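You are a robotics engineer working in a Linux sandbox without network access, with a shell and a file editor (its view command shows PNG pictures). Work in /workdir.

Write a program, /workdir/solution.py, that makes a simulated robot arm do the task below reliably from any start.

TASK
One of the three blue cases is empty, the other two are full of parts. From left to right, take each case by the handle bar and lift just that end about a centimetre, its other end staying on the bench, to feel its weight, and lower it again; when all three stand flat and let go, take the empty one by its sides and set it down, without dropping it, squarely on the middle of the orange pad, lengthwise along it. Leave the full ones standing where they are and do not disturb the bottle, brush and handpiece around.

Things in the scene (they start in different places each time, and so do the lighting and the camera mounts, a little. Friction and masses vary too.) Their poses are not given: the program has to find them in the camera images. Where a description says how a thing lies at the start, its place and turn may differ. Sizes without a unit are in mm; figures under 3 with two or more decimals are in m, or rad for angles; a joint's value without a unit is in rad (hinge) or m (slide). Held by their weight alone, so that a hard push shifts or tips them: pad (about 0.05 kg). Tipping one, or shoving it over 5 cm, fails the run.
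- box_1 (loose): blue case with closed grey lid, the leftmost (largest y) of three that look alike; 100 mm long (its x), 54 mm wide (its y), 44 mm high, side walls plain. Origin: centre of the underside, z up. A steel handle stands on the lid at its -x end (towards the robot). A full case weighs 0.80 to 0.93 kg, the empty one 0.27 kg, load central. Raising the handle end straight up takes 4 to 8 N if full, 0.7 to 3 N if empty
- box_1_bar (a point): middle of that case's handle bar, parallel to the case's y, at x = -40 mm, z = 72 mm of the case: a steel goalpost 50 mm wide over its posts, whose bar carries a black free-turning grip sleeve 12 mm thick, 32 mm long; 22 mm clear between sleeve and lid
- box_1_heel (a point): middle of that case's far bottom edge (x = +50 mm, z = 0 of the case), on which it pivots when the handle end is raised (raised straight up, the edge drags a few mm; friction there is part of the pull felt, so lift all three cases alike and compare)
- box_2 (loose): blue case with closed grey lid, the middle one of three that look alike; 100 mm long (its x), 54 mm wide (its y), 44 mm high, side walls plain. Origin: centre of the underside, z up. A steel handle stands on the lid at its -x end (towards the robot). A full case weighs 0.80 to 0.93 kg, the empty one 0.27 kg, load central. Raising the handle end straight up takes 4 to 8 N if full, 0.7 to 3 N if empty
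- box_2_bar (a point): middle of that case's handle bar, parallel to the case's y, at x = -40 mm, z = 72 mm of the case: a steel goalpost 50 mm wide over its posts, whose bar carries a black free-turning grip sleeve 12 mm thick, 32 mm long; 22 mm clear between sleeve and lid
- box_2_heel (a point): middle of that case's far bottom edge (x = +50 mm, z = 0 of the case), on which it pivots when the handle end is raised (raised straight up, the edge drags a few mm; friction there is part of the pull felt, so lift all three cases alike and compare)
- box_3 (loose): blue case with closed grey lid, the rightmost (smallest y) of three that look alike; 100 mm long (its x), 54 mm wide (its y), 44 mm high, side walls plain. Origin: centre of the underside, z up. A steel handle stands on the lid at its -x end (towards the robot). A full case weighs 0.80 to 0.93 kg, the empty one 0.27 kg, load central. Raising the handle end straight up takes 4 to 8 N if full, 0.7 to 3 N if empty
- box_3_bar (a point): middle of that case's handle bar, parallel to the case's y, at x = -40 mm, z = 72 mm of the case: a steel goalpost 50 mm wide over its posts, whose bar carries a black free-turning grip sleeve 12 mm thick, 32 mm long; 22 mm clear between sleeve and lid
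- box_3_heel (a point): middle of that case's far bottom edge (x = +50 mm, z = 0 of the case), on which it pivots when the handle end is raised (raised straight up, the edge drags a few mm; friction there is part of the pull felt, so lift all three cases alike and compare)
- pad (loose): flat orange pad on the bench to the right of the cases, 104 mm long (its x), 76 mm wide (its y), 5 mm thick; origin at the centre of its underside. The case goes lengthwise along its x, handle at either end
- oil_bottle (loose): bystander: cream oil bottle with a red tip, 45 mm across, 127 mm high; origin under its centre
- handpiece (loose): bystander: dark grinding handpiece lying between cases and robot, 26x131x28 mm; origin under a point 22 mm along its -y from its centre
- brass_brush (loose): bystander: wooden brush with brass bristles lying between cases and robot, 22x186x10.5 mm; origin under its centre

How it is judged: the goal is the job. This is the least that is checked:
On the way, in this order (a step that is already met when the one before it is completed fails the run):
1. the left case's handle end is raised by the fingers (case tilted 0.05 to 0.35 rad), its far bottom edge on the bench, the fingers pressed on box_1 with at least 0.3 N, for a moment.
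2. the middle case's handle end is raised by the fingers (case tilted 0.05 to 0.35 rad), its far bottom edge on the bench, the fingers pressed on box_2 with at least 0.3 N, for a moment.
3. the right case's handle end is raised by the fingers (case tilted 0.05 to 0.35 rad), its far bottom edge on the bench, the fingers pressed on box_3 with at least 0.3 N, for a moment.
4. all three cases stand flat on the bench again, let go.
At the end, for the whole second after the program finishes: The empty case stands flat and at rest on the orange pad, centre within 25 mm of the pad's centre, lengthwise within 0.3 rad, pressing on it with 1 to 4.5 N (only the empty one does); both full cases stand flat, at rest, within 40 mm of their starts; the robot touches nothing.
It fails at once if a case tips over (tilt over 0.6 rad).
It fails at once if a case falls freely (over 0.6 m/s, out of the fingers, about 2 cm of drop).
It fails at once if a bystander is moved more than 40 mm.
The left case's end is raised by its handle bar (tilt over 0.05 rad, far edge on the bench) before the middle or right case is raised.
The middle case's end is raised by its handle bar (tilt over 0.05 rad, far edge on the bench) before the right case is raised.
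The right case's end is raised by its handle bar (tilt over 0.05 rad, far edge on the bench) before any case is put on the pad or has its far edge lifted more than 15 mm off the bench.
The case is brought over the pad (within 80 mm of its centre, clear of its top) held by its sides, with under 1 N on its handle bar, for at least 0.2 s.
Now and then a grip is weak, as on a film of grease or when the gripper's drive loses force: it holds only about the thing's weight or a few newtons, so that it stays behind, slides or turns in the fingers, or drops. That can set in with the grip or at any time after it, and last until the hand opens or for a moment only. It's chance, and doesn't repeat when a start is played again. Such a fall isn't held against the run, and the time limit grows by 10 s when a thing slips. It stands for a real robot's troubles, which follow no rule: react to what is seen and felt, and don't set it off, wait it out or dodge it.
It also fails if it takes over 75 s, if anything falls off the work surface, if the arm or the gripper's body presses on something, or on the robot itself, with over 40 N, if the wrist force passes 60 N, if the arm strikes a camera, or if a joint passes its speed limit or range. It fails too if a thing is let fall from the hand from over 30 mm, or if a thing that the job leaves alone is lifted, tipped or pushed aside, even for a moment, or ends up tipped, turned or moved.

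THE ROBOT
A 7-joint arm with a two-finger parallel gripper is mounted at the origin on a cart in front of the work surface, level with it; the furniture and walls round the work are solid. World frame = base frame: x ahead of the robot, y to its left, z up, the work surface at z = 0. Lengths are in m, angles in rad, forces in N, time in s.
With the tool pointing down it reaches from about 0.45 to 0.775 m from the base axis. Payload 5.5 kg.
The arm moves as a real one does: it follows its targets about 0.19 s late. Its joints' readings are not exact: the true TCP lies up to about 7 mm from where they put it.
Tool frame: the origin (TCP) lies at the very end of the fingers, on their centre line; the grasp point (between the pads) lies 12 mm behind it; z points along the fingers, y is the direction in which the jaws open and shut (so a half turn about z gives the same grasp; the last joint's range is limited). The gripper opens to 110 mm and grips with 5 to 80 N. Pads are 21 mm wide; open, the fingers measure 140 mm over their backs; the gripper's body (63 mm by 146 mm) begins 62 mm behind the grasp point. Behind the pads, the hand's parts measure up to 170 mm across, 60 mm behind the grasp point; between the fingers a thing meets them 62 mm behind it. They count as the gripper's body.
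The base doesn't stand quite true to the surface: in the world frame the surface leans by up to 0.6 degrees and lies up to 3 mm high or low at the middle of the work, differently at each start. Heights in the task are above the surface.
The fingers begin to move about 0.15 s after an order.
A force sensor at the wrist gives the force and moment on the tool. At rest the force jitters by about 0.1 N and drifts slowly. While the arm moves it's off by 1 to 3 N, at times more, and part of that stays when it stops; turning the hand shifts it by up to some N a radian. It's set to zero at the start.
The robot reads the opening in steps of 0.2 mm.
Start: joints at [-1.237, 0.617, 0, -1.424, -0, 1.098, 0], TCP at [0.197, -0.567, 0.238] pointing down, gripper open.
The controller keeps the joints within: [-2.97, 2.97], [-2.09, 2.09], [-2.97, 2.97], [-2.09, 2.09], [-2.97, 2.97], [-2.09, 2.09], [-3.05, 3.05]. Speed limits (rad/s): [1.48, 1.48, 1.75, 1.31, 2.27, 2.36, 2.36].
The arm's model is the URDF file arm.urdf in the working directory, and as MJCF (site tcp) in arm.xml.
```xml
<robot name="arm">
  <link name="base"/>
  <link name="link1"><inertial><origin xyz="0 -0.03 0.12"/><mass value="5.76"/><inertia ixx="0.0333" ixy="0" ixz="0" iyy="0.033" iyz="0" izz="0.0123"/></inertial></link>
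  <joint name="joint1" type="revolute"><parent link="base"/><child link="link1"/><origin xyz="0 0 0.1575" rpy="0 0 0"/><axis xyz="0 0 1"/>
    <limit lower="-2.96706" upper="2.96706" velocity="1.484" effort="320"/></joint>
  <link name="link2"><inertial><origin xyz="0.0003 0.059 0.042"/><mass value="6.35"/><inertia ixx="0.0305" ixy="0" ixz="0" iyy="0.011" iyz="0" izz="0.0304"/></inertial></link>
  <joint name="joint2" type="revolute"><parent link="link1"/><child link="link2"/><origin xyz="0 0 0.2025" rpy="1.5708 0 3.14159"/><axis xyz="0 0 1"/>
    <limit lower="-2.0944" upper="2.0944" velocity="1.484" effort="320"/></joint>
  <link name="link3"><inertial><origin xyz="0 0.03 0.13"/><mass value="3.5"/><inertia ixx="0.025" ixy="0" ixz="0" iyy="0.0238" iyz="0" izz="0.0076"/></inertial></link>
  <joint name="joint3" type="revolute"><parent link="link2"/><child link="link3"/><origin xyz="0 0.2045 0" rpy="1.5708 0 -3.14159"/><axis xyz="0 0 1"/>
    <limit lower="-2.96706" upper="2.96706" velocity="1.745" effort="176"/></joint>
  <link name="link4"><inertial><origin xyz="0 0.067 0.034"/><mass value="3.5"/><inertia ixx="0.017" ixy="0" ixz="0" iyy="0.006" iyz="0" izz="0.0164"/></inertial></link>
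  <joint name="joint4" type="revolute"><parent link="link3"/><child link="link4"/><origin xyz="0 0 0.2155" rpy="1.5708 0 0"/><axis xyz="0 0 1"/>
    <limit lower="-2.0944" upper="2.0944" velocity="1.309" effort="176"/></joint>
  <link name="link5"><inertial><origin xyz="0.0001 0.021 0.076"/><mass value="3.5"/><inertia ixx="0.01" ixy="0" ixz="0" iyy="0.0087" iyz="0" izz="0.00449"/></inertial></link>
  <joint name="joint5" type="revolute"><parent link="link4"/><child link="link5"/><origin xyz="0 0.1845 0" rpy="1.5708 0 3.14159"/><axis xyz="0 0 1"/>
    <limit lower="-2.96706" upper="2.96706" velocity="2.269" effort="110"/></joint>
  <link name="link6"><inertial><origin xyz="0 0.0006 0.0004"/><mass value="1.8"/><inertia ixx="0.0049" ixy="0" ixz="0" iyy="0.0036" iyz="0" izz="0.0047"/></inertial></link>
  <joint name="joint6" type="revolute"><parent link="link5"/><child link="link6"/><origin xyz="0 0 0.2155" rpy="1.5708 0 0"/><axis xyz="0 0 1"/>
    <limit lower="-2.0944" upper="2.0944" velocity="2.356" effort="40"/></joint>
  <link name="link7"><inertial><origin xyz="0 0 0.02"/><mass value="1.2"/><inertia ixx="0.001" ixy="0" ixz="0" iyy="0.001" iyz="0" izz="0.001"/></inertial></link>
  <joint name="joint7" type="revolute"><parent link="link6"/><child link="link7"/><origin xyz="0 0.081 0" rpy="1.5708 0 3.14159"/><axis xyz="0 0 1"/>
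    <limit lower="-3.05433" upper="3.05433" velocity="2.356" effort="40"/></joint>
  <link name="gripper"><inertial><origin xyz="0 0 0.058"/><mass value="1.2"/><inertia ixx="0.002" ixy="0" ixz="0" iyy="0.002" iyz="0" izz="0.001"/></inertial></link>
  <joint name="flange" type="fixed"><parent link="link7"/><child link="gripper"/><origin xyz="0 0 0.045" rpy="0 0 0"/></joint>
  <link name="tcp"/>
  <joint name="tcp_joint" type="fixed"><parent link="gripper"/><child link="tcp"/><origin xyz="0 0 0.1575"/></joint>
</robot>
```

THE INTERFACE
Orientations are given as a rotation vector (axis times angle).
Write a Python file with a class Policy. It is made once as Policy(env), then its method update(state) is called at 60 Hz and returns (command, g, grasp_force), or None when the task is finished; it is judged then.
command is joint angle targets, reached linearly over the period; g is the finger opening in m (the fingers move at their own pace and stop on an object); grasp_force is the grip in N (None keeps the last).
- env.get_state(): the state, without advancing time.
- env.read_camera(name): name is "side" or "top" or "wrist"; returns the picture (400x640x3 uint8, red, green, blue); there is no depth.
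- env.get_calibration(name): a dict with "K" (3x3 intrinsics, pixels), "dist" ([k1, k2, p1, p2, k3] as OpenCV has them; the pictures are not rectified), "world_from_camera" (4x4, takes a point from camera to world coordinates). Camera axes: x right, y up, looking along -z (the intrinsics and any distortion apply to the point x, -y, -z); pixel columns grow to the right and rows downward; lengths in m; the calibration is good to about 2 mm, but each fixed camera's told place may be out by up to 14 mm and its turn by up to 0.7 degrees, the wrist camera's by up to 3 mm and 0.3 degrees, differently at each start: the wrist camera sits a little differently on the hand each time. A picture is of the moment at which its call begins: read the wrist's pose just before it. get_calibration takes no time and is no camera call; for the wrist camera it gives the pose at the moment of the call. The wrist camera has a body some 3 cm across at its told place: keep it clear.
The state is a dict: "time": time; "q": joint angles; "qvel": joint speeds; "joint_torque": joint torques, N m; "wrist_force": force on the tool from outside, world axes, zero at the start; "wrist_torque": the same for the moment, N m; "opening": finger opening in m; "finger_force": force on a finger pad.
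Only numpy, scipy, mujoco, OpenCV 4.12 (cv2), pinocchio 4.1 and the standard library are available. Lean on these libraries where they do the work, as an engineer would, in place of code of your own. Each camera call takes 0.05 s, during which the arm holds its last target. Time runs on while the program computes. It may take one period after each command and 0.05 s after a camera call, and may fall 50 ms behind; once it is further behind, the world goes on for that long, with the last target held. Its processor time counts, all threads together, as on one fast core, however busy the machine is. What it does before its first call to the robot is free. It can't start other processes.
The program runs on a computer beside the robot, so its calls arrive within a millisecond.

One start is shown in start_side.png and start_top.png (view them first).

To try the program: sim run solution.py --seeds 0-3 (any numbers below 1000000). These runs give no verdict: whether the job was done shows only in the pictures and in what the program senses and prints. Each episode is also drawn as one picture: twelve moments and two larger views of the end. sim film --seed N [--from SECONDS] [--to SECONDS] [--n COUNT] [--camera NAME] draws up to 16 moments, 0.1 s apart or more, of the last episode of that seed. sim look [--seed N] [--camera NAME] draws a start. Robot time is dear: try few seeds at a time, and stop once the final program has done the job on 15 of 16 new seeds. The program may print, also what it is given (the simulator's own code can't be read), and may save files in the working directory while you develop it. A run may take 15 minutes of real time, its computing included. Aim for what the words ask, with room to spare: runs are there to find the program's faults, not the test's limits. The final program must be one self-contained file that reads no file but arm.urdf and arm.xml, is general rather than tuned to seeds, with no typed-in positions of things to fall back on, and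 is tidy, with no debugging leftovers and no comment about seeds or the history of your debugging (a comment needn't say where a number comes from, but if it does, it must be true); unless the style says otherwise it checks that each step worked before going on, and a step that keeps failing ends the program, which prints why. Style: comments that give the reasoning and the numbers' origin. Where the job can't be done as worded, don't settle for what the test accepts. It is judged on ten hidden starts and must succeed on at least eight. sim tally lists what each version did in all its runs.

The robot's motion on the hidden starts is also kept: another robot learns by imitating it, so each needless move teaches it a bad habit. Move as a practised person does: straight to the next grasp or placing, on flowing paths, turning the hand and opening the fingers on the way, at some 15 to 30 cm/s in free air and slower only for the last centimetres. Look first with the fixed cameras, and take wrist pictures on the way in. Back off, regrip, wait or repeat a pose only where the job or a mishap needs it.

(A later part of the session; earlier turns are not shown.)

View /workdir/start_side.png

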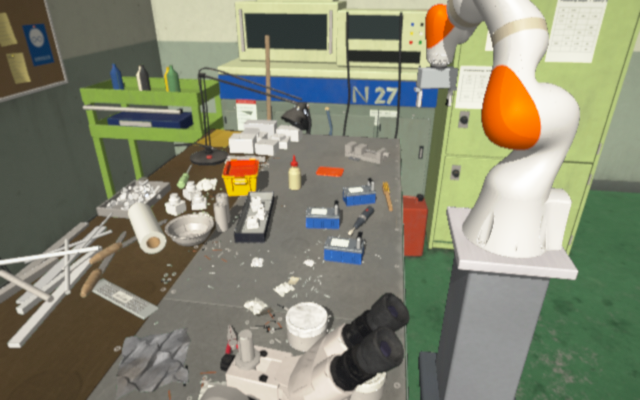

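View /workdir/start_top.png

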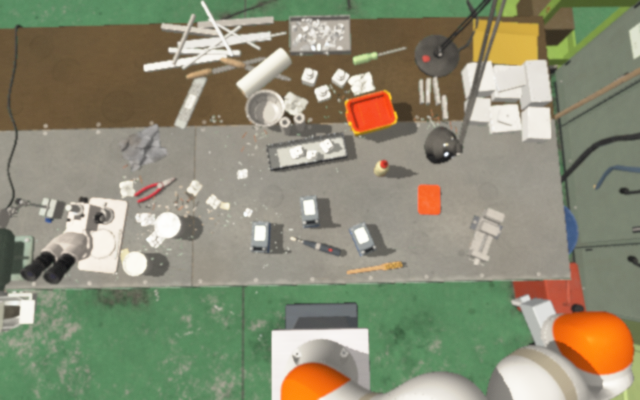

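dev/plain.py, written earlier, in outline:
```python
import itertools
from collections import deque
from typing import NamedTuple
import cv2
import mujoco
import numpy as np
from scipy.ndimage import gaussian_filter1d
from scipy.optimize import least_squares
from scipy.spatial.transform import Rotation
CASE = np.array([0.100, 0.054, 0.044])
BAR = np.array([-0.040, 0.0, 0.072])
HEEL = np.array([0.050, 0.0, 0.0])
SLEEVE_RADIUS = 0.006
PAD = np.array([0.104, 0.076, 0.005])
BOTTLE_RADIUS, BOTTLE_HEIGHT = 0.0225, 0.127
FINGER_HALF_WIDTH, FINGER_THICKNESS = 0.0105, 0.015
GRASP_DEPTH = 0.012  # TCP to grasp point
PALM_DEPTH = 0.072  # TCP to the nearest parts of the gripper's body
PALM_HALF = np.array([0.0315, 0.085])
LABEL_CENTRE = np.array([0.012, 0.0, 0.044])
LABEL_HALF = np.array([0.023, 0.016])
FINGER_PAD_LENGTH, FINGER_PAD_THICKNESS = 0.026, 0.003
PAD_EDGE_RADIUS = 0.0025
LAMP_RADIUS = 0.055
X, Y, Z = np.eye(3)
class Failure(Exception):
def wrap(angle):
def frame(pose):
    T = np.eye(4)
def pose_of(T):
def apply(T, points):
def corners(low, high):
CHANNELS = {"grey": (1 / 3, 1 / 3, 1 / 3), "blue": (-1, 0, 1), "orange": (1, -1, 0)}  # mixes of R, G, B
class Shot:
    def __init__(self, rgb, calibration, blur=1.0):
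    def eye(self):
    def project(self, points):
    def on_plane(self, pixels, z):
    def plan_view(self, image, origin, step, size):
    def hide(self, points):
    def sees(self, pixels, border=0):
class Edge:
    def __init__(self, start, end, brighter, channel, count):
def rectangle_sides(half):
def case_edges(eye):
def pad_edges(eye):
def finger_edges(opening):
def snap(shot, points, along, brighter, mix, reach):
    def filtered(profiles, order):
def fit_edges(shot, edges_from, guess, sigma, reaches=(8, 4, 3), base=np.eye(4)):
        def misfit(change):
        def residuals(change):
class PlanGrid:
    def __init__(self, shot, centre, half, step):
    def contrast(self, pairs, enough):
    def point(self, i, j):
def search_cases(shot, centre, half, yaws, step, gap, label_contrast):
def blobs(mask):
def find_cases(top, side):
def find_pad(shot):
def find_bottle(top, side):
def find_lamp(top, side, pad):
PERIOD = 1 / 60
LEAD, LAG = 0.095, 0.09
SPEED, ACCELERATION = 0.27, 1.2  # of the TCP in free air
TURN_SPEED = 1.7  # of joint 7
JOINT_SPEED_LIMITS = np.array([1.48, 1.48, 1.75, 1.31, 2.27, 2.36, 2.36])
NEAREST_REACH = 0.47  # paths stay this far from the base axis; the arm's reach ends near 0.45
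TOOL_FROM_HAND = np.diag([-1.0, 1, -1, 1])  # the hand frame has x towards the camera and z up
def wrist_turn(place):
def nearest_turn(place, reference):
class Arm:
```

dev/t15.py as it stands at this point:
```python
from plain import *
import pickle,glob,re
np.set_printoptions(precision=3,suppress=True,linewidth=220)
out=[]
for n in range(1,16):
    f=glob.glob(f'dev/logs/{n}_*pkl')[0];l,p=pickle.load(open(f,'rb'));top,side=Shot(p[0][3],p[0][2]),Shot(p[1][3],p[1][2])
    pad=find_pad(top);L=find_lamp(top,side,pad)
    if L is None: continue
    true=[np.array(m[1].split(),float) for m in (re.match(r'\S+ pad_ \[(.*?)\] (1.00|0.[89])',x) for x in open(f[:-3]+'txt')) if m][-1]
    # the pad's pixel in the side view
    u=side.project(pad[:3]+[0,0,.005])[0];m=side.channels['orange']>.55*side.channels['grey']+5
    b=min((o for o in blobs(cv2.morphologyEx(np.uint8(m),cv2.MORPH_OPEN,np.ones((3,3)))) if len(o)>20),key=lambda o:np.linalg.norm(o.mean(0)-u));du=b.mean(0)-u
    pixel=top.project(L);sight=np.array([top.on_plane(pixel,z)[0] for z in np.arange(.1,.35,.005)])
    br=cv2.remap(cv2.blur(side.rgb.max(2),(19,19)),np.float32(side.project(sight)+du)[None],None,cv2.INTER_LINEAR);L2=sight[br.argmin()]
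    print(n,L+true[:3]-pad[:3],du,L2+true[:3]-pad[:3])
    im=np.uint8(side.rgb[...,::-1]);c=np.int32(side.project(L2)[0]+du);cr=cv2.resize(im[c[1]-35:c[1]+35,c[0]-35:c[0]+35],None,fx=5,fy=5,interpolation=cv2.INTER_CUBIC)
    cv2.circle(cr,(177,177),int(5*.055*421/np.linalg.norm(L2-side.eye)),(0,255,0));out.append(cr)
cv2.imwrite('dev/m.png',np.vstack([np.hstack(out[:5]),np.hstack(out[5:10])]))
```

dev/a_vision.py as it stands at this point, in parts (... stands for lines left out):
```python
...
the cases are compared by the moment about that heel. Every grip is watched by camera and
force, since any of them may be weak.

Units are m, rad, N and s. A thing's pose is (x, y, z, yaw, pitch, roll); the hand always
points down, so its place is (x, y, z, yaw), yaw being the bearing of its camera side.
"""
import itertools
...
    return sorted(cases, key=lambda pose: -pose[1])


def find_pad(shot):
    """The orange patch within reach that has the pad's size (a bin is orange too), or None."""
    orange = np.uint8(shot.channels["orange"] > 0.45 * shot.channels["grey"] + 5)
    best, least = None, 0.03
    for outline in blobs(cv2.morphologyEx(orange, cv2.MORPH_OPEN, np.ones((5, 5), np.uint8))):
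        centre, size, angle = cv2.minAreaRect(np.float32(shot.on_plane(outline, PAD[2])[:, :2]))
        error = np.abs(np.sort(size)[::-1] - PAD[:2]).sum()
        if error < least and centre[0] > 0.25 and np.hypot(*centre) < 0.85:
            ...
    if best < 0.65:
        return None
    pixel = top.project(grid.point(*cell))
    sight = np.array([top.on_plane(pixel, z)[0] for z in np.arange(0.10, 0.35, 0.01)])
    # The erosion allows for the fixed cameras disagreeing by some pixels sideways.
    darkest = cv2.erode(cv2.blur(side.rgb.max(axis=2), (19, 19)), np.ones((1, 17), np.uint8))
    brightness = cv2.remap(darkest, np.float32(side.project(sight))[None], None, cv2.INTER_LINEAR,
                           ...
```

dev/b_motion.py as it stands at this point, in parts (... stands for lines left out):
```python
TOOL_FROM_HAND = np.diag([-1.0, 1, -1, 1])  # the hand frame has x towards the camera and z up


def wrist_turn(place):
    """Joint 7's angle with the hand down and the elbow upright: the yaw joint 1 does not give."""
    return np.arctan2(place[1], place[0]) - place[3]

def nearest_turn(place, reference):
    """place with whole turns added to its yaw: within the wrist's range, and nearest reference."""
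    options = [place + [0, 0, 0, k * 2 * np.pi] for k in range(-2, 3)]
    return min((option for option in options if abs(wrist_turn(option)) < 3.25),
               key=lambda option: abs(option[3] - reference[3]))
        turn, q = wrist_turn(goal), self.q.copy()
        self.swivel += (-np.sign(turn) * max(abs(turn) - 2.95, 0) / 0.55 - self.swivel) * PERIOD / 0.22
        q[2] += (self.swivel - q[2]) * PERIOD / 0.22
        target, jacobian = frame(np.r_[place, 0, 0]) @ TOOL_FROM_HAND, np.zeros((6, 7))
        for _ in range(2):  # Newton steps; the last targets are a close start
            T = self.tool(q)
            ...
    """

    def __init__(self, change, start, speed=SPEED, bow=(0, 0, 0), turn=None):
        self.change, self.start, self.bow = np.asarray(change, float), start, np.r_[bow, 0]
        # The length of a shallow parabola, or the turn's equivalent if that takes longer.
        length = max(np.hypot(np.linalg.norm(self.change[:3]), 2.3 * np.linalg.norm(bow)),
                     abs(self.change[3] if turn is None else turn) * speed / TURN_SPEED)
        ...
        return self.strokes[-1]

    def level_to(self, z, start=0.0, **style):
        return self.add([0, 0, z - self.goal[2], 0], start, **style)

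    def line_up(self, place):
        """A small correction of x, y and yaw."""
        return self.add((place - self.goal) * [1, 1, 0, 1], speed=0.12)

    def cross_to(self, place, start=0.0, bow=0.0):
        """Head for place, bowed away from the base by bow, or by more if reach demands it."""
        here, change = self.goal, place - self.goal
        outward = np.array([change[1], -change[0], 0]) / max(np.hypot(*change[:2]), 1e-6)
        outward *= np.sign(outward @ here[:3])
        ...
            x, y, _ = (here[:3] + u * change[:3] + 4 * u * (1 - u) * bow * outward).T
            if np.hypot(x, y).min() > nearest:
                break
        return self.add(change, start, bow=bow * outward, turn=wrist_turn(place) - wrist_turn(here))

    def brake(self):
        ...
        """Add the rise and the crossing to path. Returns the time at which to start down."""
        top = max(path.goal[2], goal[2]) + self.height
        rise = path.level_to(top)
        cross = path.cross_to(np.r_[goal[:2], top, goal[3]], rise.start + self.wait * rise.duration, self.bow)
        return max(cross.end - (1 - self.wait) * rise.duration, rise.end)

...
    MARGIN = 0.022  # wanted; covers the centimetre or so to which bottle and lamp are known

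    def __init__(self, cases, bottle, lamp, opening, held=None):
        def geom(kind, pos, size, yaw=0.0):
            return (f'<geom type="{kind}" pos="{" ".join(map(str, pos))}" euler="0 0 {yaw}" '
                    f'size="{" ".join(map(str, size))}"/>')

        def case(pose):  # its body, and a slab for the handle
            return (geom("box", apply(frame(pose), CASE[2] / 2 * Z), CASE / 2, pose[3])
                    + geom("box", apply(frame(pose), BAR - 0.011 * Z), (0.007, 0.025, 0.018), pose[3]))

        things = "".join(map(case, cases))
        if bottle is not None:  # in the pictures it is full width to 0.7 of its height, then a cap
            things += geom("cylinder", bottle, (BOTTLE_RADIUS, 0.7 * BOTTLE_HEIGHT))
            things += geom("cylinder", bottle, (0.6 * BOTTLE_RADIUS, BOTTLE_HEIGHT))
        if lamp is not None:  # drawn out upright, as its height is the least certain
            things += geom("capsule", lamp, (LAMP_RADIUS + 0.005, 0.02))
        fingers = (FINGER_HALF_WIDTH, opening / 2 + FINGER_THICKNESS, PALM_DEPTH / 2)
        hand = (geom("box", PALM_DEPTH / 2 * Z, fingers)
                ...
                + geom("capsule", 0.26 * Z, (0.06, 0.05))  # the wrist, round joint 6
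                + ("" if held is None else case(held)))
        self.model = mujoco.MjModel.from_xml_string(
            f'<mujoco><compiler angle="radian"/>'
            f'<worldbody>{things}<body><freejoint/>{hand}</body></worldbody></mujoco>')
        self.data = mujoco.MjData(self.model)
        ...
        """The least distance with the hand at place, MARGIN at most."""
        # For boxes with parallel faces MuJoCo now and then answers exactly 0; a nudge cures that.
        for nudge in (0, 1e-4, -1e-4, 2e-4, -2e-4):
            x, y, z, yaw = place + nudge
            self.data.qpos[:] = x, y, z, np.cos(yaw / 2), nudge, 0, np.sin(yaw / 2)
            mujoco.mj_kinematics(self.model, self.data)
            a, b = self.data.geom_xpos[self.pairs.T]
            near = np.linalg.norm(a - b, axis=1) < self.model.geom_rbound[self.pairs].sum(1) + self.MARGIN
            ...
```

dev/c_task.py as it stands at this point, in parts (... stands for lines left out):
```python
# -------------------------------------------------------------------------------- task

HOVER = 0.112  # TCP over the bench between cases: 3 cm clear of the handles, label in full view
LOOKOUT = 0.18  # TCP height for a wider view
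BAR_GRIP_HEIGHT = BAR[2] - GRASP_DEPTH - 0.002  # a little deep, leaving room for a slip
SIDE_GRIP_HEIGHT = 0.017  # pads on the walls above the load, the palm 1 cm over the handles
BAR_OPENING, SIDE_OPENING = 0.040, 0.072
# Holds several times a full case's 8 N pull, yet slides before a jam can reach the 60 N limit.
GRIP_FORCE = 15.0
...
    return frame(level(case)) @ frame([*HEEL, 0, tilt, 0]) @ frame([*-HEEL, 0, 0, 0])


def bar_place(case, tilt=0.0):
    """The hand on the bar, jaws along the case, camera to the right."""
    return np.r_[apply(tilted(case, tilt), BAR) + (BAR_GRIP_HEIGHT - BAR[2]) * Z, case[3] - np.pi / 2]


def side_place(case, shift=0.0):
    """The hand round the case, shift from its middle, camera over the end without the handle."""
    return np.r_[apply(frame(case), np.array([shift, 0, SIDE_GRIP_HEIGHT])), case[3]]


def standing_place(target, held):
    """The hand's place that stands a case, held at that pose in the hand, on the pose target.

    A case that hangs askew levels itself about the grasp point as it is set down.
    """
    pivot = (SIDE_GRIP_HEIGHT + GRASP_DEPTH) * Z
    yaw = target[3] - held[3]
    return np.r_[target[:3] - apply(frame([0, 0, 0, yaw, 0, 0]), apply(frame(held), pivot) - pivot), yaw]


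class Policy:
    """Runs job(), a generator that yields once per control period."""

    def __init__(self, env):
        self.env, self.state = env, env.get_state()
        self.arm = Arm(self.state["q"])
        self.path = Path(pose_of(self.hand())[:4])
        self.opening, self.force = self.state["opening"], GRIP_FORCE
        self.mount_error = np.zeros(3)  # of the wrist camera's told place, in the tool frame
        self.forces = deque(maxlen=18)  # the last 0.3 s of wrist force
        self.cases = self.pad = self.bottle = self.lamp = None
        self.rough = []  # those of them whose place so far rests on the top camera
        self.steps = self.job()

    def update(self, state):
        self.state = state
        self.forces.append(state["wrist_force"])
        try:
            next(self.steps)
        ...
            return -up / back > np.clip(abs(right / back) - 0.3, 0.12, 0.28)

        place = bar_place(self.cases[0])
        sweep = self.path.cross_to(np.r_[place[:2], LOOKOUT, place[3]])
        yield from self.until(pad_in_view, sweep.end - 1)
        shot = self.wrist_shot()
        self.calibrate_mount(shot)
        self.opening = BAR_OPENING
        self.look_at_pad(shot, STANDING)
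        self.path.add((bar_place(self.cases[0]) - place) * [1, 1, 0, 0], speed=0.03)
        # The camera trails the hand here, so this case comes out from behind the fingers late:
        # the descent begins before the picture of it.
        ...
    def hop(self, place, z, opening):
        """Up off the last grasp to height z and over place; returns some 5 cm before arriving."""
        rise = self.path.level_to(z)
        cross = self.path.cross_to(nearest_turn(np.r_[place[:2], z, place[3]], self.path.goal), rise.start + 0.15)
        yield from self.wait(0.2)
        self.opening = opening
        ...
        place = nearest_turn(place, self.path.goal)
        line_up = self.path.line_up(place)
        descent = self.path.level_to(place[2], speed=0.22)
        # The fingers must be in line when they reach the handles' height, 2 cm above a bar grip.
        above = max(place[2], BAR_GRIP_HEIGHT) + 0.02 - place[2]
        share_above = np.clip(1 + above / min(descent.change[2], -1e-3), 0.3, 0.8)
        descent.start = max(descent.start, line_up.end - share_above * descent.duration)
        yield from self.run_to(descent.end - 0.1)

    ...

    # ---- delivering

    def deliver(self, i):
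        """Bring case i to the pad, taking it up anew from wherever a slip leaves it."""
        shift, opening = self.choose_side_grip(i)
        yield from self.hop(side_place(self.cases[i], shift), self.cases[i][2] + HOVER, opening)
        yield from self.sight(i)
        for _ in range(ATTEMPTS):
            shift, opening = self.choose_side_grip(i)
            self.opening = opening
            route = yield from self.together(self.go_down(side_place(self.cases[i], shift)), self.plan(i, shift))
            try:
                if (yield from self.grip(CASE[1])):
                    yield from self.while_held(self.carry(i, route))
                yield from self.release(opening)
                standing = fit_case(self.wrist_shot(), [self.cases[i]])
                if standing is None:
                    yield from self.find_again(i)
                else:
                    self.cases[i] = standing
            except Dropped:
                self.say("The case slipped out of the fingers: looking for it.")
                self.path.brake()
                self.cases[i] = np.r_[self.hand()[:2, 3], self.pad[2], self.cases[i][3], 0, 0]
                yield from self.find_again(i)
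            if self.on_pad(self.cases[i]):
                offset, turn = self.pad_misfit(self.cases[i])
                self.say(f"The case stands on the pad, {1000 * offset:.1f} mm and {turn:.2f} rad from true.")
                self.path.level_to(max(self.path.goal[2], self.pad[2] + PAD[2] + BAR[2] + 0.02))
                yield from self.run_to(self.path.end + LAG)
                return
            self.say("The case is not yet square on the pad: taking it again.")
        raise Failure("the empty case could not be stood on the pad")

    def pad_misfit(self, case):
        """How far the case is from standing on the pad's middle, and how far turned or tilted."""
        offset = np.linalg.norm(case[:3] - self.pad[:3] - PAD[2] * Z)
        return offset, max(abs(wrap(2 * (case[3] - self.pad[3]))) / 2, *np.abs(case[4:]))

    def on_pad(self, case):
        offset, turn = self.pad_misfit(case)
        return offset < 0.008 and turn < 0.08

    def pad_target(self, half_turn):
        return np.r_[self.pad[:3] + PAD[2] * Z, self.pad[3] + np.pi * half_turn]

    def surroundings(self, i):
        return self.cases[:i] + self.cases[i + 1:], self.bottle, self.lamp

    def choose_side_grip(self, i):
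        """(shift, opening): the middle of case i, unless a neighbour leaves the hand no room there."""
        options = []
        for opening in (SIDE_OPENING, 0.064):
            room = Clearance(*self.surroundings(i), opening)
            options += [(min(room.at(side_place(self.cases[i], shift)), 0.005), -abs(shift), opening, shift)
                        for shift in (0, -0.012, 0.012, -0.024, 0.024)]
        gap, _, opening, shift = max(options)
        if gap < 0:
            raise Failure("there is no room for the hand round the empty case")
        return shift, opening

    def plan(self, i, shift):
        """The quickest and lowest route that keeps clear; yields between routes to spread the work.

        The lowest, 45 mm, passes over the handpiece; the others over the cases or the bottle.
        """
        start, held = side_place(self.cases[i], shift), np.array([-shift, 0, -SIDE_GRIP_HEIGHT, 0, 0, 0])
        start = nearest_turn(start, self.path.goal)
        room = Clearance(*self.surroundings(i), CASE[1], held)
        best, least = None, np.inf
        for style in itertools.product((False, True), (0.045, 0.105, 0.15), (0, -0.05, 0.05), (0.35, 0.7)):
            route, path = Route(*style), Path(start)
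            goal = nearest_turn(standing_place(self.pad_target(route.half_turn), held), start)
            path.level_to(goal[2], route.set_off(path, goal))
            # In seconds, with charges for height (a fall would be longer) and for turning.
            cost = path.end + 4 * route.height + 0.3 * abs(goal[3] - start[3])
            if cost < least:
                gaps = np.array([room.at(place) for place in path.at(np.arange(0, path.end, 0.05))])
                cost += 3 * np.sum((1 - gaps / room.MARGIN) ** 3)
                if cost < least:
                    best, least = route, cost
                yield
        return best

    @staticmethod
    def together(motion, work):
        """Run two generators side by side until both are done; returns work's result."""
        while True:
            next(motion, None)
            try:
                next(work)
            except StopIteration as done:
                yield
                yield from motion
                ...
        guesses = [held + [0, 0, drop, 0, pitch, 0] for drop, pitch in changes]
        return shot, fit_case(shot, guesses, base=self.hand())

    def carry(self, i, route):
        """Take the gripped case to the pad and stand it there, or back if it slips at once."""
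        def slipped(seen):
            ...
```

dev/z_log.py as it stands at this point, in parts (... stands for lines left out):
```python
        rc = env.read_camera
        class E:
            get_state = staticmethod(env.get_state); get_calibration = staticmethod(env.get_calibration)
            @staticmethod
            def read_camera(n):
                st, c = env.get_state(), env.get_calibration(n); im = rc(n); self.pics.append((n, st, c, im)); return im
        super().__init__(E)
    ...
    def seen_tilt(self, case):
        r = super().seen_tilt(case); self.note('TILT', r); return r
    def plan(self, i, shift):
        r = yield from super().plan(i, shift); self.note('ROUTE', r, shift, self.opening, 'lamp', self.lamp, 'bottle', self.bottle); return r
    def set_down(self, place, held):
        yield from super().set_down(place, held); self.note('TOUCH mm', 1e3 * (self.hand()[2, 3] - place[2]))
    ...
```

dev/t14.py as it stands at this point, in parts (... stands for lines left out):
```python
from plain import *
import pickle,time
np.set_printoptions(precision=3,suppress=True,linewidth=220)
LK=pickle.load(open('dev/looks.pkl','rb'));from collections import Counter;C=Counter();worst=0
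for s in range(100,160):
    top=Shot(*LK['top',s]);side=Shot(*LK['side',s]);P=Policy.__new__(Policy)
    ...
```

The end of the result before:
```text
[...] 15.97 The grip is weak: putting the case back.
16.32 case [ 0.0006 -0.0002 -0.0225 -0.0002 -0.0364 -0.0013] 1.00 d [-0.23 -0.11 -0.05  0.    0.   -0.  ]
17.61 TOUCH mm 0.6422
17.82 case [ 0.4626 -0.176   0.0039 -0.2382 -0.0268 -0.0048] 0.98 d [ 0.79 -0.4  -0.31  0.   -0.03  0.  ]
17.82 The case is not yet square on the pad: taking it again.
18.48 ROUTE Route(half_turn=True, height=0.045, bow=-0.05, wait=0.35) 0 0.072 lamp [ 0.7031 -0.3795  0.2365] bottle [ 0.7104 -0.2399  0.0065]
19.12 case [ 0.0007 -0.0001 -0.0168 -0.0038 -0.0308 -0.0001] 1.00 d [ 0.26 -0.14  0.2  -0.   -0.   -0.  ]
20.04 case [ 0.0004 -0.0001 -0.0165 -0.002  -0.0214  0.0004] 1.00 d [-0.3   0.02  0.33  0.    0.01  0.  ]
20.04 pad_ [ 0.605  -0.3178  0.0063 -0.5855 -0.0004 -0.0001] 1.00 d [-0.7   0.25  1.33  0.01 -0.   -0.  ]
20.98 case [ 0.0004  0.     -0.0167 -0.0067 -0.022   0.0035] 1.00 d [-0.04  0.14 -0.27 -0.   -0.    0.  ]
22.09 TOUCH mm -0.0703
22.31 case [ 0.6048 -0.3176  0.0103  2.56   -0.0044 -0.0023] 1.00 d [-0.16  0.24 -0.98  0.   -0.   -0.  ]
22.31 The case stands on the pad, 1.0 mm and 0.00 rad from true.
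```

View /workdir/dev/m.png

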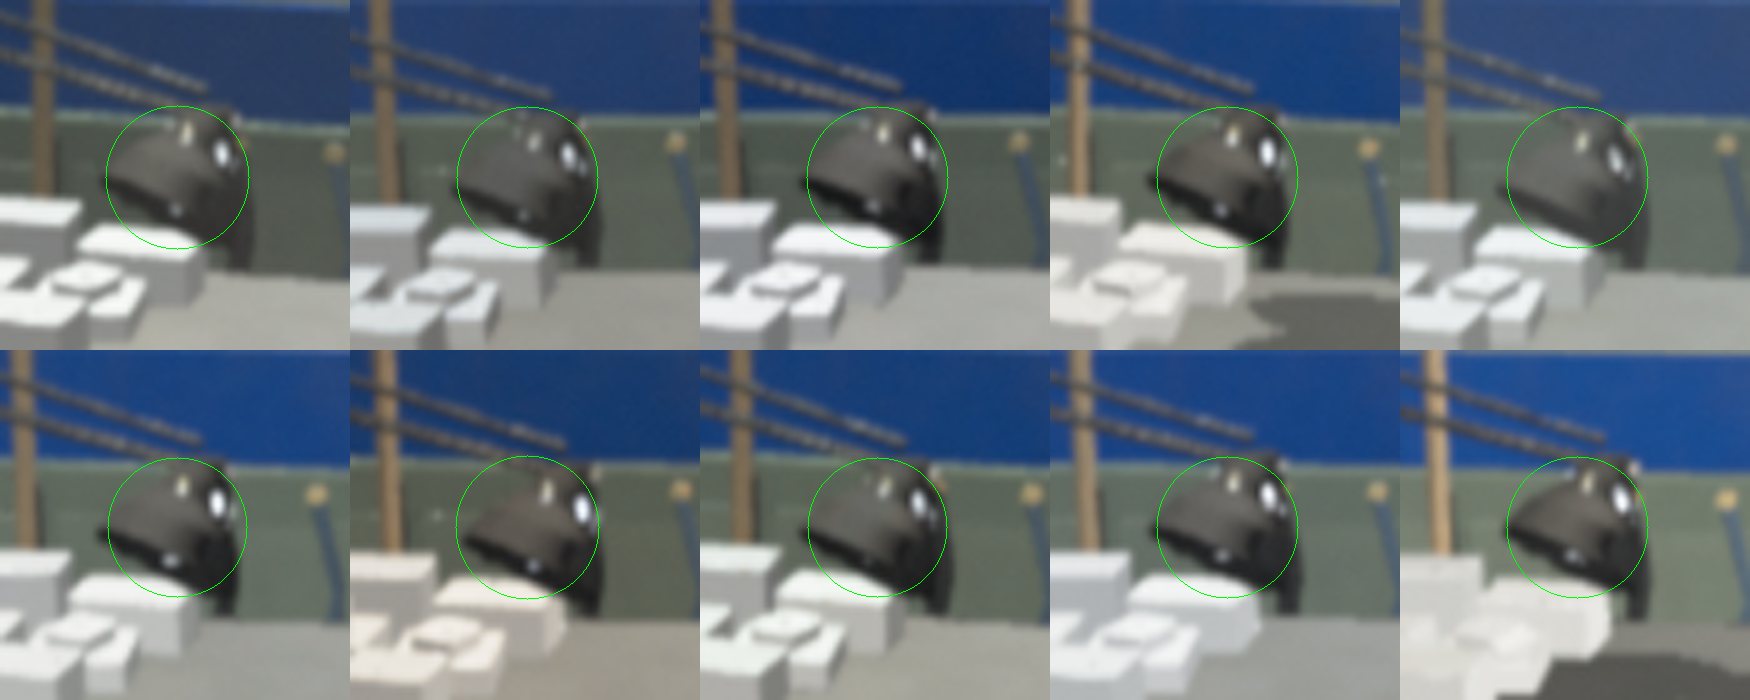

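```bash
cd /workdir; python3 - <<'E'
def sub(s,a,b):
    assert s.count(a)==1,(s.count(a),a); return s.replace(a,b)
s=open('dev/a_vision.py').read()
s=sub(s,'''Units are m, rad, N and s. A thing's pose is (x, y, z, yaw, pitch, roll); the hand always
points down, so its place is (x, y, z, yaw), yaw being the bearing of its camera side.''','''Units are m, rad, N and s. A thing's pose is (x, y, z, yaw, pitch, roll). The hand's place is
(x, y, z, yaw, lean): its TCP, the bearing of its camera side, and how far it leans to that side
from pointing straight down.''')
s=sub(s,'''def find_pad(shot):
    """The orange patch within reach that has the pad's size (a bin is orange too), or None."""
    orange = np.uint8(shot.channels["orange"] > 0.45 * shot.channels["grey"] + 5)
    best, least = None, 0.03
    for outline in blobs(cv2.morphologyEx(orange, cv2.MORPH_OPEN, np.ones((5, 5), np.uint8))):
''','''def orange_patches(shot):
    """Outlines of what is orange and thicker than the brush's handle."""
    orange = np.uint8(shot.channels["orange"] > 0.45 * shot.channels["grey"] + 5)
    return blobs(cv2.morphologyEx(orange, cv2.MORPH_OPEN, np.ones((5, 5), np.uint8)))


def find_pad(shot):
    """The orange patch within reach that has the pad's size (a bin is orange too), or None."""
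    best, least = None, 0.03
    for outline in orange_patches(shot):
''')
a=s.index("    # The erosion allows")
s=s[:a]+'''    # Both cameras see the pad close by, which tells by how many pixels they disagree.
    misses = [outline.mean(axis=0) - side.project(pad[:3] + PAD[2] * Z)[0] for outline in orange_patches(side)]
    miss = min([miss for miss in misses if np.linalg.norm(miss) < 16], key=np.linalg.norm, default=0)
    brightness = cv2.remap(cv2.blur(side.rgb.max(axis=2), (19, 19)), np.float32(side.project(sight) + miss)[None],
                           None, cv2.INTER_LINEAR, borderMode=cv2.BORDER_REPLICATE)
    return sight[brightness.argmin()]
'''
s=sub(s,"np.arange(0.10, 0.35, 0.01)","np.arange(0.10, 0.35, 0.005)")
open('dev/a_vision.py','w').write(s)

s=open('dev/b_motion.py').read()
s=sub(s,'''def wrist_turn(place):''','''def place_at(point, yaw, lean=0.0):
    """The hand's place that has its grasp point at point."""
    return np.r_[apply(frame([*point, yaw, lean, 0]), -GRASP_DEPTH * Z), yaw, lean]


def wrist_turn(place):''')
s=sub(s,"[0, 0, 0, k * 2 * np.pi]","[0, 0, 0, k * 2 * np.pi, 0]")
s=sub(s,"frame(np.r_[place, 0, 0])","frame(np.r_[place, 0])")
s=sub(s,"np.r_[bow, 0]\n","np.r_[bow, 0, 0]\n")
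s=sub(s,"[0, 0, z - self.goal[2], 0]","[0, 0, z - self.goal[2], 0, 0]")
s=sub(s,'''"""A small correction of x, y and yaw."""
        return self.add((place - self.goal) * [1, 1, 0, 1], speed=0.12)''','''"""A small correction of everything but height."""
        return self.add((place - self.goal) * [1, 1, 0, 1, 1], speed=0.12)''')
s=sub(s,'''    def cross_to(self, place, start=0.0, bow=0.0):
        """Head for place, bowed away from the base by bow, or by more if reach demands it."""
''','''    def cross_to(self, place, z, start=0.0, bow=0.0):
        """Head for height z over place, bowed away from the base by bow, or more if reach demands."""
        place = np.r_[place[:2], z, place[3:]]
''')
s=sub(s,'''        return self.add(change, start, bow=bow * outward, turn=wrist_turn(place) - wrist_turn(here))''','''        # With the hand leaning, joint 7 has to run faster than the yaw over part of a turn.
        turn = (wrist_turn(place) - wrist_turn(here)) * (1 + 1.3 * min(abs(here[4]), abs(place[4])))
        return self.add(change, start, bow=bow * outward, turn=turn)''')
s=sub(s,"path.cross_to(np.r_[goal[:2], top, goal[3]], rise","path.cross_to(goal, top, rise")
s=sub(s,'''        def geom(kind, pos, size, yaw=0.0):
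            return (f'<geom type="{kind}" pos="{" ".join(map(str, pos))}" euler="0 0 {yaw}" '
                    f'size="{" ".join(map(str, size))}"/>')
''','''        def geom(kind, pos, size, angles=(0, 0, 0)):
            pos, size, angles = (" ".join(map(str, numbers)) for numbers in (pos, size, angles))
            return f'<geom type="{kind}" pos="{pos}" size="{size}" euler="{angles}"/>'
''')
s=s.replace("CASE / 2, pose[3])","CASE / 2, pose[3:])").replace("0.018), pose[3])","0.018), pose[3:])").replace('<compiler angle="radian"/>','<compiler angle="radian" eulerseq="zyx"/>')
s=sub(s,'''        if lamp is not None:  # drawn out upright, as its height is the least certain
            things += geom("capsule", lamp, (LAMP_RADIUS + 0.005, 0.02))''','''        if lamp is not None:  # a little larger, and taller, as a ball fits the shade only roughly
            things += geom("capsule", lamp, (LAMP_RADIUS + 0.005, 0.015))''')
s=sub(s,'''            x, y, z, yaw = place + nudge
            self.data.qpos[:] = x, y, z, np.cos(yaw / 2), nudge, 0, np.sin(yaw / 2)
''','''            self.data.qpos[:3] = place[:3] + nudge
            mujoco.mju_euler2Quat(self.data.qpos[3:], np.r_[place[3:], 0] + nudge, "zyx")
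''')
open('dev/b_motion.py','w').write(s)

s=open('dev/c_task.py').read()
s=sub(s,'''BAR_GRIP_HEIGHT = BAR[2] - GRASP_DEPTH - 0.002  # a little deep, leaving room for a slip
SIDE_GRIP_HEIGHT = 0.017  # pads on the walls above the load, the palm 1 cm over the handles
''','''SIDE_GRIP_HEIGHT = 0.029  # grasp point: pads on the walls above the load, palm 1 cm over the handles
''')
a=s.index("def bar_place");b=s.index("class Policy")
s=s[:a]+'''def bar_place(case, tilt=0.0):
    """The hand on the bar, jaws along the case, camera to the right; 2 mm deep, in case it slips."""
    return place_at(apply(tilted(case, tilt), BAR) - 0.002 * Z, case[3] - np.pi / 2)


class SideGrip(NamedTuple):
    """A grip across the case, with the camera over the end that has no handle."""

    lean: float  # towards that end (the handle is in the way of the other); keeps off the lamp
    shift: float  # along the case, from its middle
    opening: float  # on the way down

    def place(self, case):
        return place_at(apply(frame(case), np.array([self.shift, 0, SIDE_GRIP_HEIGHT])), case[3], self.lean)

    @property
    def held(self):
        """The case's pose in the hand."""
        return pose_of(np.linalg.inv(frame(np.r_[self.place(np.zeros(6)), 0])))

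    def standing_place(self, target, held):
        """The hand's place that stands the case, really held at the pose held, on the pose target.

        A case that hangs askew levels itself about the grasp point as it is set down.
        """
        pivot = apply(np.linalg.inv(frame(held)), GRASP_DEPTH * Z)
        return place_at(apply(frame(level(target)), pivot), target[3], self.lean)


# Plainest first. A shifted grip is the last resort: the case would turn in it if it were weak.
SIDE_GRIPS = [SideGrip(lean, shift, opening)
              for lean, shift in [(0, 0), (0, 0.012), (0, -0.012), (0.2, 0), (0.3, 0.005), (0.3, 0.02),
                                  (0, 0.024), (0, -0.024)]
              for opening in (SIDE_OPENING, 0.064)]


'''+s[b:]
s=sub(s,"pose_of(self.hand())[:4]","pose_of(self.hand())[:5]")
s=sub(s,"self.path.cross_to(np.r_[place[:2], LOOKOUT, place[3]])","self.path.cross_to(place, LOOKOUT)")
s=sub(s,"* [1, 1, 0, 0], speed=0.03","* [1, 1, 0, 0, 0], speed=0.03")
s=sub(s,"self.path.cross_to(nearest_turn(np.r_[place[:2], z, place[3]], self.path.goal), rise.start + 0.15)","self.path.cross_to(nearest_turn(place, self.path.goal), z, rise.start + 0.15)")
s=sub(s,'''        # The fingers must be in line when they reach the handles' height, 2 cm above a bar grip.
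        above = max(place[2], BAR_GRIP_HEIGHT) + 0.02 - place[2]
        share_above = np.clip(1 + above / min(descent.change[2], -1e-3), 0.3, 0.8)
''','''        # The fingers must be in line by the time they are down to the handles' height.
        below = BAR[2] + SLEEVE_RADIUS + self.pad[2] - place[2]
        share_above = np.clip(1 + below / min(descent.change[2], -1e-3), 0.3, 0.8)
''')
a=s.index("    def deliver");b=s.index("    @staticmethod\n    def together")
s=s[:a]+'''    def deliver(self, i):
        """Bring case i to the pad, taking it up anew from wherever a slip leaves it."""
        yield from self.get_above(i, STANDING)
        for _ in range(ATTEMPTS):
            grip = self.choose_side_grip(i)
            self.opening = grip.opening
            route = yield from self.together(self.go_down(grip.place(self.cases[i])), self.plan(i, grip))
            try:
                if (yield from self.grip(CASE[1])):
                    yield from self.while_held(self.carry(i, grip, route))
                yield from self.release(grip.opening)
                standing = fit_case(self.wrist_shot(), [self.cases[i]])
                if standing is None:
                    yield from self.find_again(i)
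                else:
                    self.cases[i] = standing
            except Dropped:
                self.say("The case has slipped out of the fingers: looking for it.")
                self.path.brake()
                self.cases[i] = np.r_[self.hand()[:2, 3], self.pad[2], self.path.goal[3], 0, 0]
                yield from self.find_again(i)
            if self.on_pad(self.cases[i]):
                offset, turn = self.pad_misfit(self.cases[i])
                self.say(f"The case stands on the pad, {1000 * offset:.1f} mm and {turn:.2f} rad from true.")
                self.path.level_to(max(self.path.goal[2], self.pad[2] + PAD[2] + RETREAT))
                yield from self.run_to(self.path.end + LAG)
                return
            self.say("Taking the case again.")
        raise Failure("the empty case could not be stood on the pad")

    def get_above(self, i, sigma):
        grip = self.choose_side_grip(i)
        yield from self.hop(grip.place(self.cases[i]), self.cases[i][2] + HOVER, grip.opening)
        yield from self.sight(i, sigma)

    def pad_misfit(self, case):
        """How far the case is from standing on the pad's middle, and how far turned or tilted."""
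        offset = np.linalg.norm(case[:3] - self.pad[:3] - PAD[2] * Z)
        return offset, max(abs(wrap(2 * (case[3] - self.pad[3]))) / 2, *np.abs(case[4:]))

    def on_pad(self, case):
        offset, turn = self.pad_misfit(case)
        return offset < 0.008 and turn < 0.08

    def pad_target(self, half_turn):
        return np.r_[self.pad[:3] + PAD[2] * Z, self.pad[3] + np.pi * half_turn, 0, 0]

    def surroundings(self, i):
        return self.cases[:i] + self.cases[i + 1:], self.bottle, self.lamp

    def choose_side_grip(self, i):
        """The plainest grip that leaves the hand room both round case i and on the pad."""
        rooms = {opening: Clearance(*self.surroundings(i), opening) for opening in {g.opening for g in SIDE_GRIPS}}

        def shortage(grip):  # the cases' places are well known, so 5 mm will do among them
            room = rooms[grip.opening]
            on_pad = max(min(room.at(grip.place(self.pad_target(half_turn) + [0, 0, z, 0, 0, 0]))
                             for z in (0, RETREAT / 2, RETREAT)) for half_turn in (False, True))
            return max(0.005 - room.at(grip.place(self.cases[i])), 0.014 - on_pad, 0)

        grip = next((grip for grip in SIDE_GRIPS if shortage(grip) == 0), None)
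        return grip or min(SIDE_GRIPS, key=shortage)

    def plan(self, i, grip):
        """The quickest and lowest route that keeps clear; yields between routes to spread the work.

        The lowest, 45 mm, passes over the handpiece; the others over the cases or the bottle.
        """
        start = nearest_turn(grip.place(self.cases[i]), self.path.goal)
        if Clearance(*self.surroundings(i), grip.opening).at(start) < -0.002:
            raise Failure("there is no room for the hand round the empty case")
        room = Clearance(*self.surroundings(i), CASE[1], grip.held)
        best, least, tightest = None, np.inf, 0.0
        for style in itertools.product((False, True), (0.045, 0.105, 0.15), (0, -0.05, 0.05), (0.35, 0.7)):
            route, path = Route(*style), Path(start)
            goal = nearest_turn(grip.place(self.pad_target(route.half_turn)), start)
            path.level_to(goal[2], route.set_off(path, goal))
            # In seconds, with charges for height (a fall would be longer), turning and nearness.
            cost = path.end + 4 * route.height + 0.3 * abs(goal[3] - start[3])
            if cost < least:
                gaps = np.array([room.at(place) for place in path.at(np.arange(0, path.end, 0.05))])
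                cost += 3 * np.sum((1 - gaps / room.MARGIN) ** 3)
                if cost < least:
                    best, least, tightest = route, cost, gaps.min()
                yield
        if tightest < -0.005:  # the shapes are generous by about this much
            raise Failure("there is no way to the pad that keeps the hand clear of the things round it")
        return best

'''+s[b:]
s=sub(s,"LOOKOUT = 0.18  # TCP height for a wider view\n","LOOKOUT = 0.18  # TCP height for a wider view\nRETREAT = 0.09  # TCP over the pad at the end: just above the handle\n")
a=s.index("    def carry(")
s=s[:a]+'''    def carry(self, i, grip, route):
        """Take the gripped case to the pad and stand it there, or back if it slips at once."""
        def place_on(target):
            return nearest_turn(grip.standing_place(target, held), self.path.goal)

        held = grip.held
        down = route.set_off(self.path, place_on(self.pad_target(route.half_turn)))
        yield from self.wait(0.3)
        _, seen = self.see_held(held)
        # In a sound grip these readings stay within 1.5 mm and 0.04 rad.
        if (seen is None or np.linalg.norm(seen[:3] - held[:3]) > 0.004 or abs(seen[4] - held[4]) > 0.1
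                or self.state["finger_force"] < 0.5 * GRIP_FORCE):
            self.say("The grip is weak: putting the case back.")
            self.path.brake()
            yield from self.run_to(self.path.end + LAG)
            _, seen = self.see_held(held if seen is None else seen)
            held = held if seen is None else seen
            yield from self.set_down(place_on(self.cases[i]), held - grip.held)
            return

        # About 12 cm short of the pad, it shows beside the case: refine both poses once more.
        yield from self.until(lambda: np.linalg.norm(self.hand()[:2, 3] - self.pad[:2]) < 0.125, down)
        shot, seen = self.see_held(held)
        held = held if seen is None else seen
        outline = corners(CASE * [-0.55, -0.58, -0.05], CASE * [0.55, 0.58, 1.05])
        shot.hide(apply(self.hand() @ frame(held), outline))
        self.look_at_pad(shot, STANDING / 2)
        target = self.pad_target(route.half_turn)
        self.path.line_up(place_on(target))
        # A last look comes 3 cm above the pad, since a case that has slid would land early.
        descent = self.path.level_to(place_on(target)[2] + 0.03, down)
        yield from self.run_to(descent.end - descent.ramp)
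        _, seen = self.see_held(held)
        held = held if seen is None else seen
        self.cases[i] = target
        yield from self.set_down(place_on(target), held - grip.held)

    def set_down(self, place, slip):
        """Lower the case to just above place, then creep on until it is felt to stand."""
        hang = np.abs(np.sin(slip[4:])) @ CASE[:2] / 2  # of its lowest corner, if it is askew
        # At 6 mm/s the touch peaks near 10 N. An askew case is pressed on until it has turned flat.
        speed, force = (0.006, 2.5) if hang < 0.004 else (0.015, 10)
        line_up = self.path.line_up(place)
        # The creep begins 3 mm up, the pad's height being seen to about 1.5 mm.
        descent = self.path.level_to(place[2] + hang + 0.003, speed=0.15)
        descent.start += max(line_up.end - descent.end, 0)
        creep = self.path.level_to(place[2] - 0.008, descent.end - 0.15, speed=speed)
        yield from self.until(lambda: self.pushed_up(force), creep.end)
        self.path.stop_at(self.hand()[2, 3])

    def find_again(self, i):
        """Look all round for the case, which may have bounced and turned, and get above it."""
        self.opening = SIDE_OPENING
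        x, y, z = self.cases[i][:3]
        yaw, lean = self.path.goal[3:]
        # First from where the hand stops, then from higher up; the camera sees most on its own
        # side of the hand, so the last look is from further back.
        for height, back in ((None, 0.0), (LOOKOUT, 0.0), (LOOKOUT + 0.08, 0.07)):
            if height is not None:
                rise = self.path.level_to(z + height)
                place = np.array([x - back * np.cos(yaw), y - back * np.sin(yaw), z, yaw, lean])
                self.path.cross_to(place, z + height, rise.end - rise.ramp)
            yield from self.run_to(max(self.path.end, self.path.clock + 0.35) + LAG)  # let it come to rest
            if self.look_for_case(self.wrist_shot(), i, radius=0.13, spread=np.pi, sigma=FALLEN):
                break
        else:
            raise Failure("the empty case is not to be seen standing; it may have tipped over")
        case = self.cases[i]
        if np.abs(case[4:]).max() > 0.3:
            raise Failure("the empty case leans too steeply to be taken by its sides")
        way = nearest_turn(self.choose_side_grip(i).place(case), self.path.goal) - self.path.goal
        if not self.on_pad(case) and (np.abs(way) > [0.035, 0.035, np.inf, 0.15, 0.05]).any():
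            yield from self.get_above(i, FALLEN)
'''
open('dev/c_task.py','w').write(s)
s=open('dev/z_log.py').read()
s=s.replace("self.note('ROUTE', r, shift, self.opening,","self.note('ROUTE', tuple(r), tuple(shift),")
open('dev/z_log.py','w').write(s)
s=open('dev/drop.txt').read().replace("def carry(self, i, route)","def carry(self, *a)").replace("carry(i, route)","carry(*a)")
open('dev/drop.txt','w').write(s)
E
cat dev/a_vision.py dev/b_motion.py dev/c_task.py > dev/plain.py
cat > dev/t14.py <<'E'
from plain import *
import pickle,time
np.set_printoptions(precision=2,suppress=True,linewidth=220)
LK=pickle.load(open('dev/looks.pkl','rb'));from collections import Counter;C=Counter();worst=0;wg=0;sp=0
for s in range(100,160):
    top=Shot(*LK['top',s]);side=Shot(*LK['side',s]);P=Policy.__new__(Policy)
    P.cases,P.pad=find_cases(top,side),find_pad(top);P.bottle,P.lamp=find_bottle(top,side),find_lamp(top,side,P.pad)
    for i in range(3):
        t=time.process_time();gr=P.choose_side_grip(i);wg=max(wg,time.process_time()-t);P.path=Path(gr.place(P.cases[i]));g=P.plan(i,gr)
        try:
            while True: t=time.process_time();next(g);worst=max(worst,time.process_time()-t)
        except StopIteration as e: r=e.value
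        except Failure as e: print(s,i,e);continue
        start=P.path.goal;goal=nearest_turn(gr.place(P.pad_target(r.half_turn)),start)
        P.path.level_to(goal[2],r.set_off(P.path,goal));room=Clearance(*P.surroundings(i),CASE[1],gr.held);ts=np.arange(0,P.path.end+.3,PERIOD);pl=P.path.at(ts)
        gaps=np.array([room.at(p) for p in pl]);C[tuple(gr),r.half_turn]+=1
        A=Arm(np.array([np.arctan2(start[1],start[0]),.9,0,-1.3,0,.9,wrist_turn(start)]))
        for _ in range(60): A.follow(start,start)
        Q=np.array([A.follow(p,goal) for p in pl]);err=max(np.abs(A.tool(q)-frame(np.r_[p,0])@TOOL_FROM_HAND).max() for q,p in zip(Q,pl))
        v=(abs(np.diff(Q,axis=0)).max(0)*60/JOINT_SPEED_LIMITS);sp=max(sp,v.max())
        if gaps.min()<.009 or gr!=SIDE_GRIPS[0] or err>1e-3: print(s,i,tuple(gr),tuple(r),round(gaps.min(),4),'at',round(ts[gaps.argmin()]/P.path.end,2),'wrist',round(wrist_turn(goal),2),'err',round(err,4),v,P.lamp)
print(C.most_common(),worst,wg,sp)
E
python3 dev/t14.py; python3 dev/t15.py | cut -c1-30
```

```text
103 0 (0.2, 0, 0.072) (True, 0.105, -0.05, 0.35) 0.0176 at 0.85 wrist 2.63 err 0.0 [0.37 0.42 0.   0.52 0.1  0.16 0.57] [ 0.71 -0.39  0.22]
103 1 (0.2, 0, 0.072) (True, 0.105, -0.05, 0.35) 0.0185 at 0.83 wrist 2.63 err 0.0 [0.38 0.41 0.   0.45 0.11 0.15 0.66] [ 0.71 -0.39  0.22]
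103 2 (0.2, 0, 0.072) (True, 0.045, -0.05, 0.35) 0.0118 at 0.0 wrist 2.63 err 0.0 [0.19 0.22 0.   0.16 0.13 0.12 0.72] [ 0.71 -0.39  0.22]
111 0 there is no way to the pad that keeps the hand clear of the things round it
111 1 (0.3, 0.02, 0.072) (True, 0.045, -0.05, 0.35) 0.0017 at 0.86 wrist 2.18 err 0.0 [0.35 0.24 0.   0.21 0.14 0.13 0.61] [ 0.71 -0.38  0.22]
111 2 there is no room for the hand round the empty case
116 0 (0, 0.012, 0.072) (True, 0.105, 0, 0.35) 0.01 at 0.0 wrist -3.03 err 0.0 [0.41 0.4  0.14 0.47 0.14 0.21 0.7 ] [ 0.71 -0.38  0.22]
116 1 (0, 0.012, 0.072) (True, 0.105, -0.05, 0.35) 0.0167 at 0.96 wrist -3.03 err 0.0 [0.33 0.43 0.14 0.55 0.13 0.2  0.75] [ 0.71 -0.38  0.22]
116 2 (0, 0.012, 0.072) (True, 0.045, -0.05, 0.35) 0.0167 at 0.96 wrist -3.03 err 0.0 [0.24 0.26 0.14 0.39 0.14 0.16 0.75] [ 0.71 -0.38  0.22]
126 0 (0.2, 0, 0.072) (True, 0.105, 0, 0.35) 0.0191 at 0.83 wrist 2.69 err 0.0 [0.4  0.38 0.   0.37 0.11 0.17 0.56] [ 0.71 -0.39  0.22]
126 1 (0.2, 0, 0.072) (True, 0.105, -0.05, 0.35) 0.0217 at 0.81 wrist 2.69 err 0.0 [0.37 0.38 0.   0.35 0.13 0.18 0.76] [ 0.71 -0.39  0.22]
126 2 (0.2, 0, 0.072) (True, 0.045, -0.05, 0.35) 0.022 at 0.0 wrist 2.69 err 0.0 [0.26 0.23 0.   0.26 0.15 0.12 0.75] [ 0.71 -0.39  0.22]
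129 2 (0, 0, 0.072) (False, 0.105, -0.05, 0.35) 0.0081 at 0.0 wrist -1.03 err 0.0 [0.3  0.43 0.   0.52 0.   0.16 0.23] [ 0.71 -0.39  0.22]
147 0 (0, 0.012, 0.072) (True, 0.105, -0.05, 0.35) 0.0191 at 0.83 wrist 2.71 err 0.0 [0.31 0.42 0.   0.51 0.   0.14 0.63] [ 0.72 -0.38  0.22]
147 1 (0, 0.012, 0.072) (True, 0.105, -0.05, 0.35) 0.0203 at 0.96 wrist 2.71 err 0.0 [0.26 0.43 0.   0.54 0.   0.18 0.77] [ 0.72 -0.38  0.22]
147 2 (0, 0.012, 0.072) (True, 0.045, -0.05, 0.35) 0.0203 at 0.95 wrist 2.71 err 0.0 [0.19 0.26 0.   0.44 0.   0.15 0.79] [ 0.72 -0.38  0.22]
155 0 (0.2, 0, 0.072) (True, 0.105, -0.05, 0.35) 0.0202 at 0.85 wrist 2.61 err 0.0 [0.4  0.41 0.   0.47 0.1  0.15 0.58] [ 0.71 -0.38  0.22]
155 1 (0.2, 0, 0.072) (True, 0.105, -0.05, 0.35) 0.0193 at 0.83 wrist 2.61 err 0.0 [0.37 0.38 0.   0.36 0.12 0.17 0.74] [ 0.71 -0.38  0.22]
155 2 (0.2, 0, 0.072) (True, 0.045, -0.05, 0.35) 0.016 at 0.37 wrist 2.61 err 0.0 [0.17 0.22 0.   0.15 0.12 0.12 0.71] [ 0.71 -0.38  0.22]
158 0 (0.3, 0.02, 0.072) (False, 0.15, 0, 0.35) 0.009 at 0.97 wrist 0.05 err 0.0 [0.3  0.41 0.   0.38 0.02 0.14 0.05] [ 0.71 -0.38  0.22]
158 1 (0.3, 0.02, 0.072) (False, 0.15, -0.05, 0.35) 0.009 at 0.96 wrist 0.05 err 0.0 [0.35 0.56 0.   0.72 0.03 0.16 0.09] [ 0.71 -0.38  0.22]
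158 2 (0.3, 0.02, 0.072) (False, 0.15, 0, 0.35) 0.009 at 0.94 wrist 0.05 err 0.0 [0.3  0.47 0.   0.52 0.01 0.26 0.02] [ 0.71 -0.38  0.22]
[(((0, 0, 0.072), False), 142), (((0, 0, 0.072), True), 17), (((0.2, 0, 0.072), True), 9), (((0, 0.012, 0.072), True), 6), (((0.3, 0.02, 0.072), False), 3), (((0.3, 0.02, 0.072), True), 1)] 0.00637525200000022 0.017395845999999437 0.7895935313607944
1 [ 0.711 -0.376  0.22 ] [-1.2
3 [ 0.709 -0.379  0.222] [-3.1
4 [ 0.707 -0.382  0.216] [ 1.9
5 [ 0.703 -0.376  0.225] [-1.5
6 [ 0.7   -0.381  0.22 ] [-2.1
7 [ 0.708 -0.38   0.22 ] [1.76
8 [ 0.708 -0.375  0.234] [ 4.8
9 [ 0.707 -0.38   0.231] [-0.8
10 [ 0.711 -0.379  0.219] [4.7
11 [ 0.709 -0.375  0.223] [-1.
12 [ 0.707 -0.381  0.231] [-0.
13 [ 0.709 -0.374  0.222] [-1.
14 [ 0.714 -0.374  0.225] [-2.
15 [ 0.711 -0.38   0.226] [-0.
```

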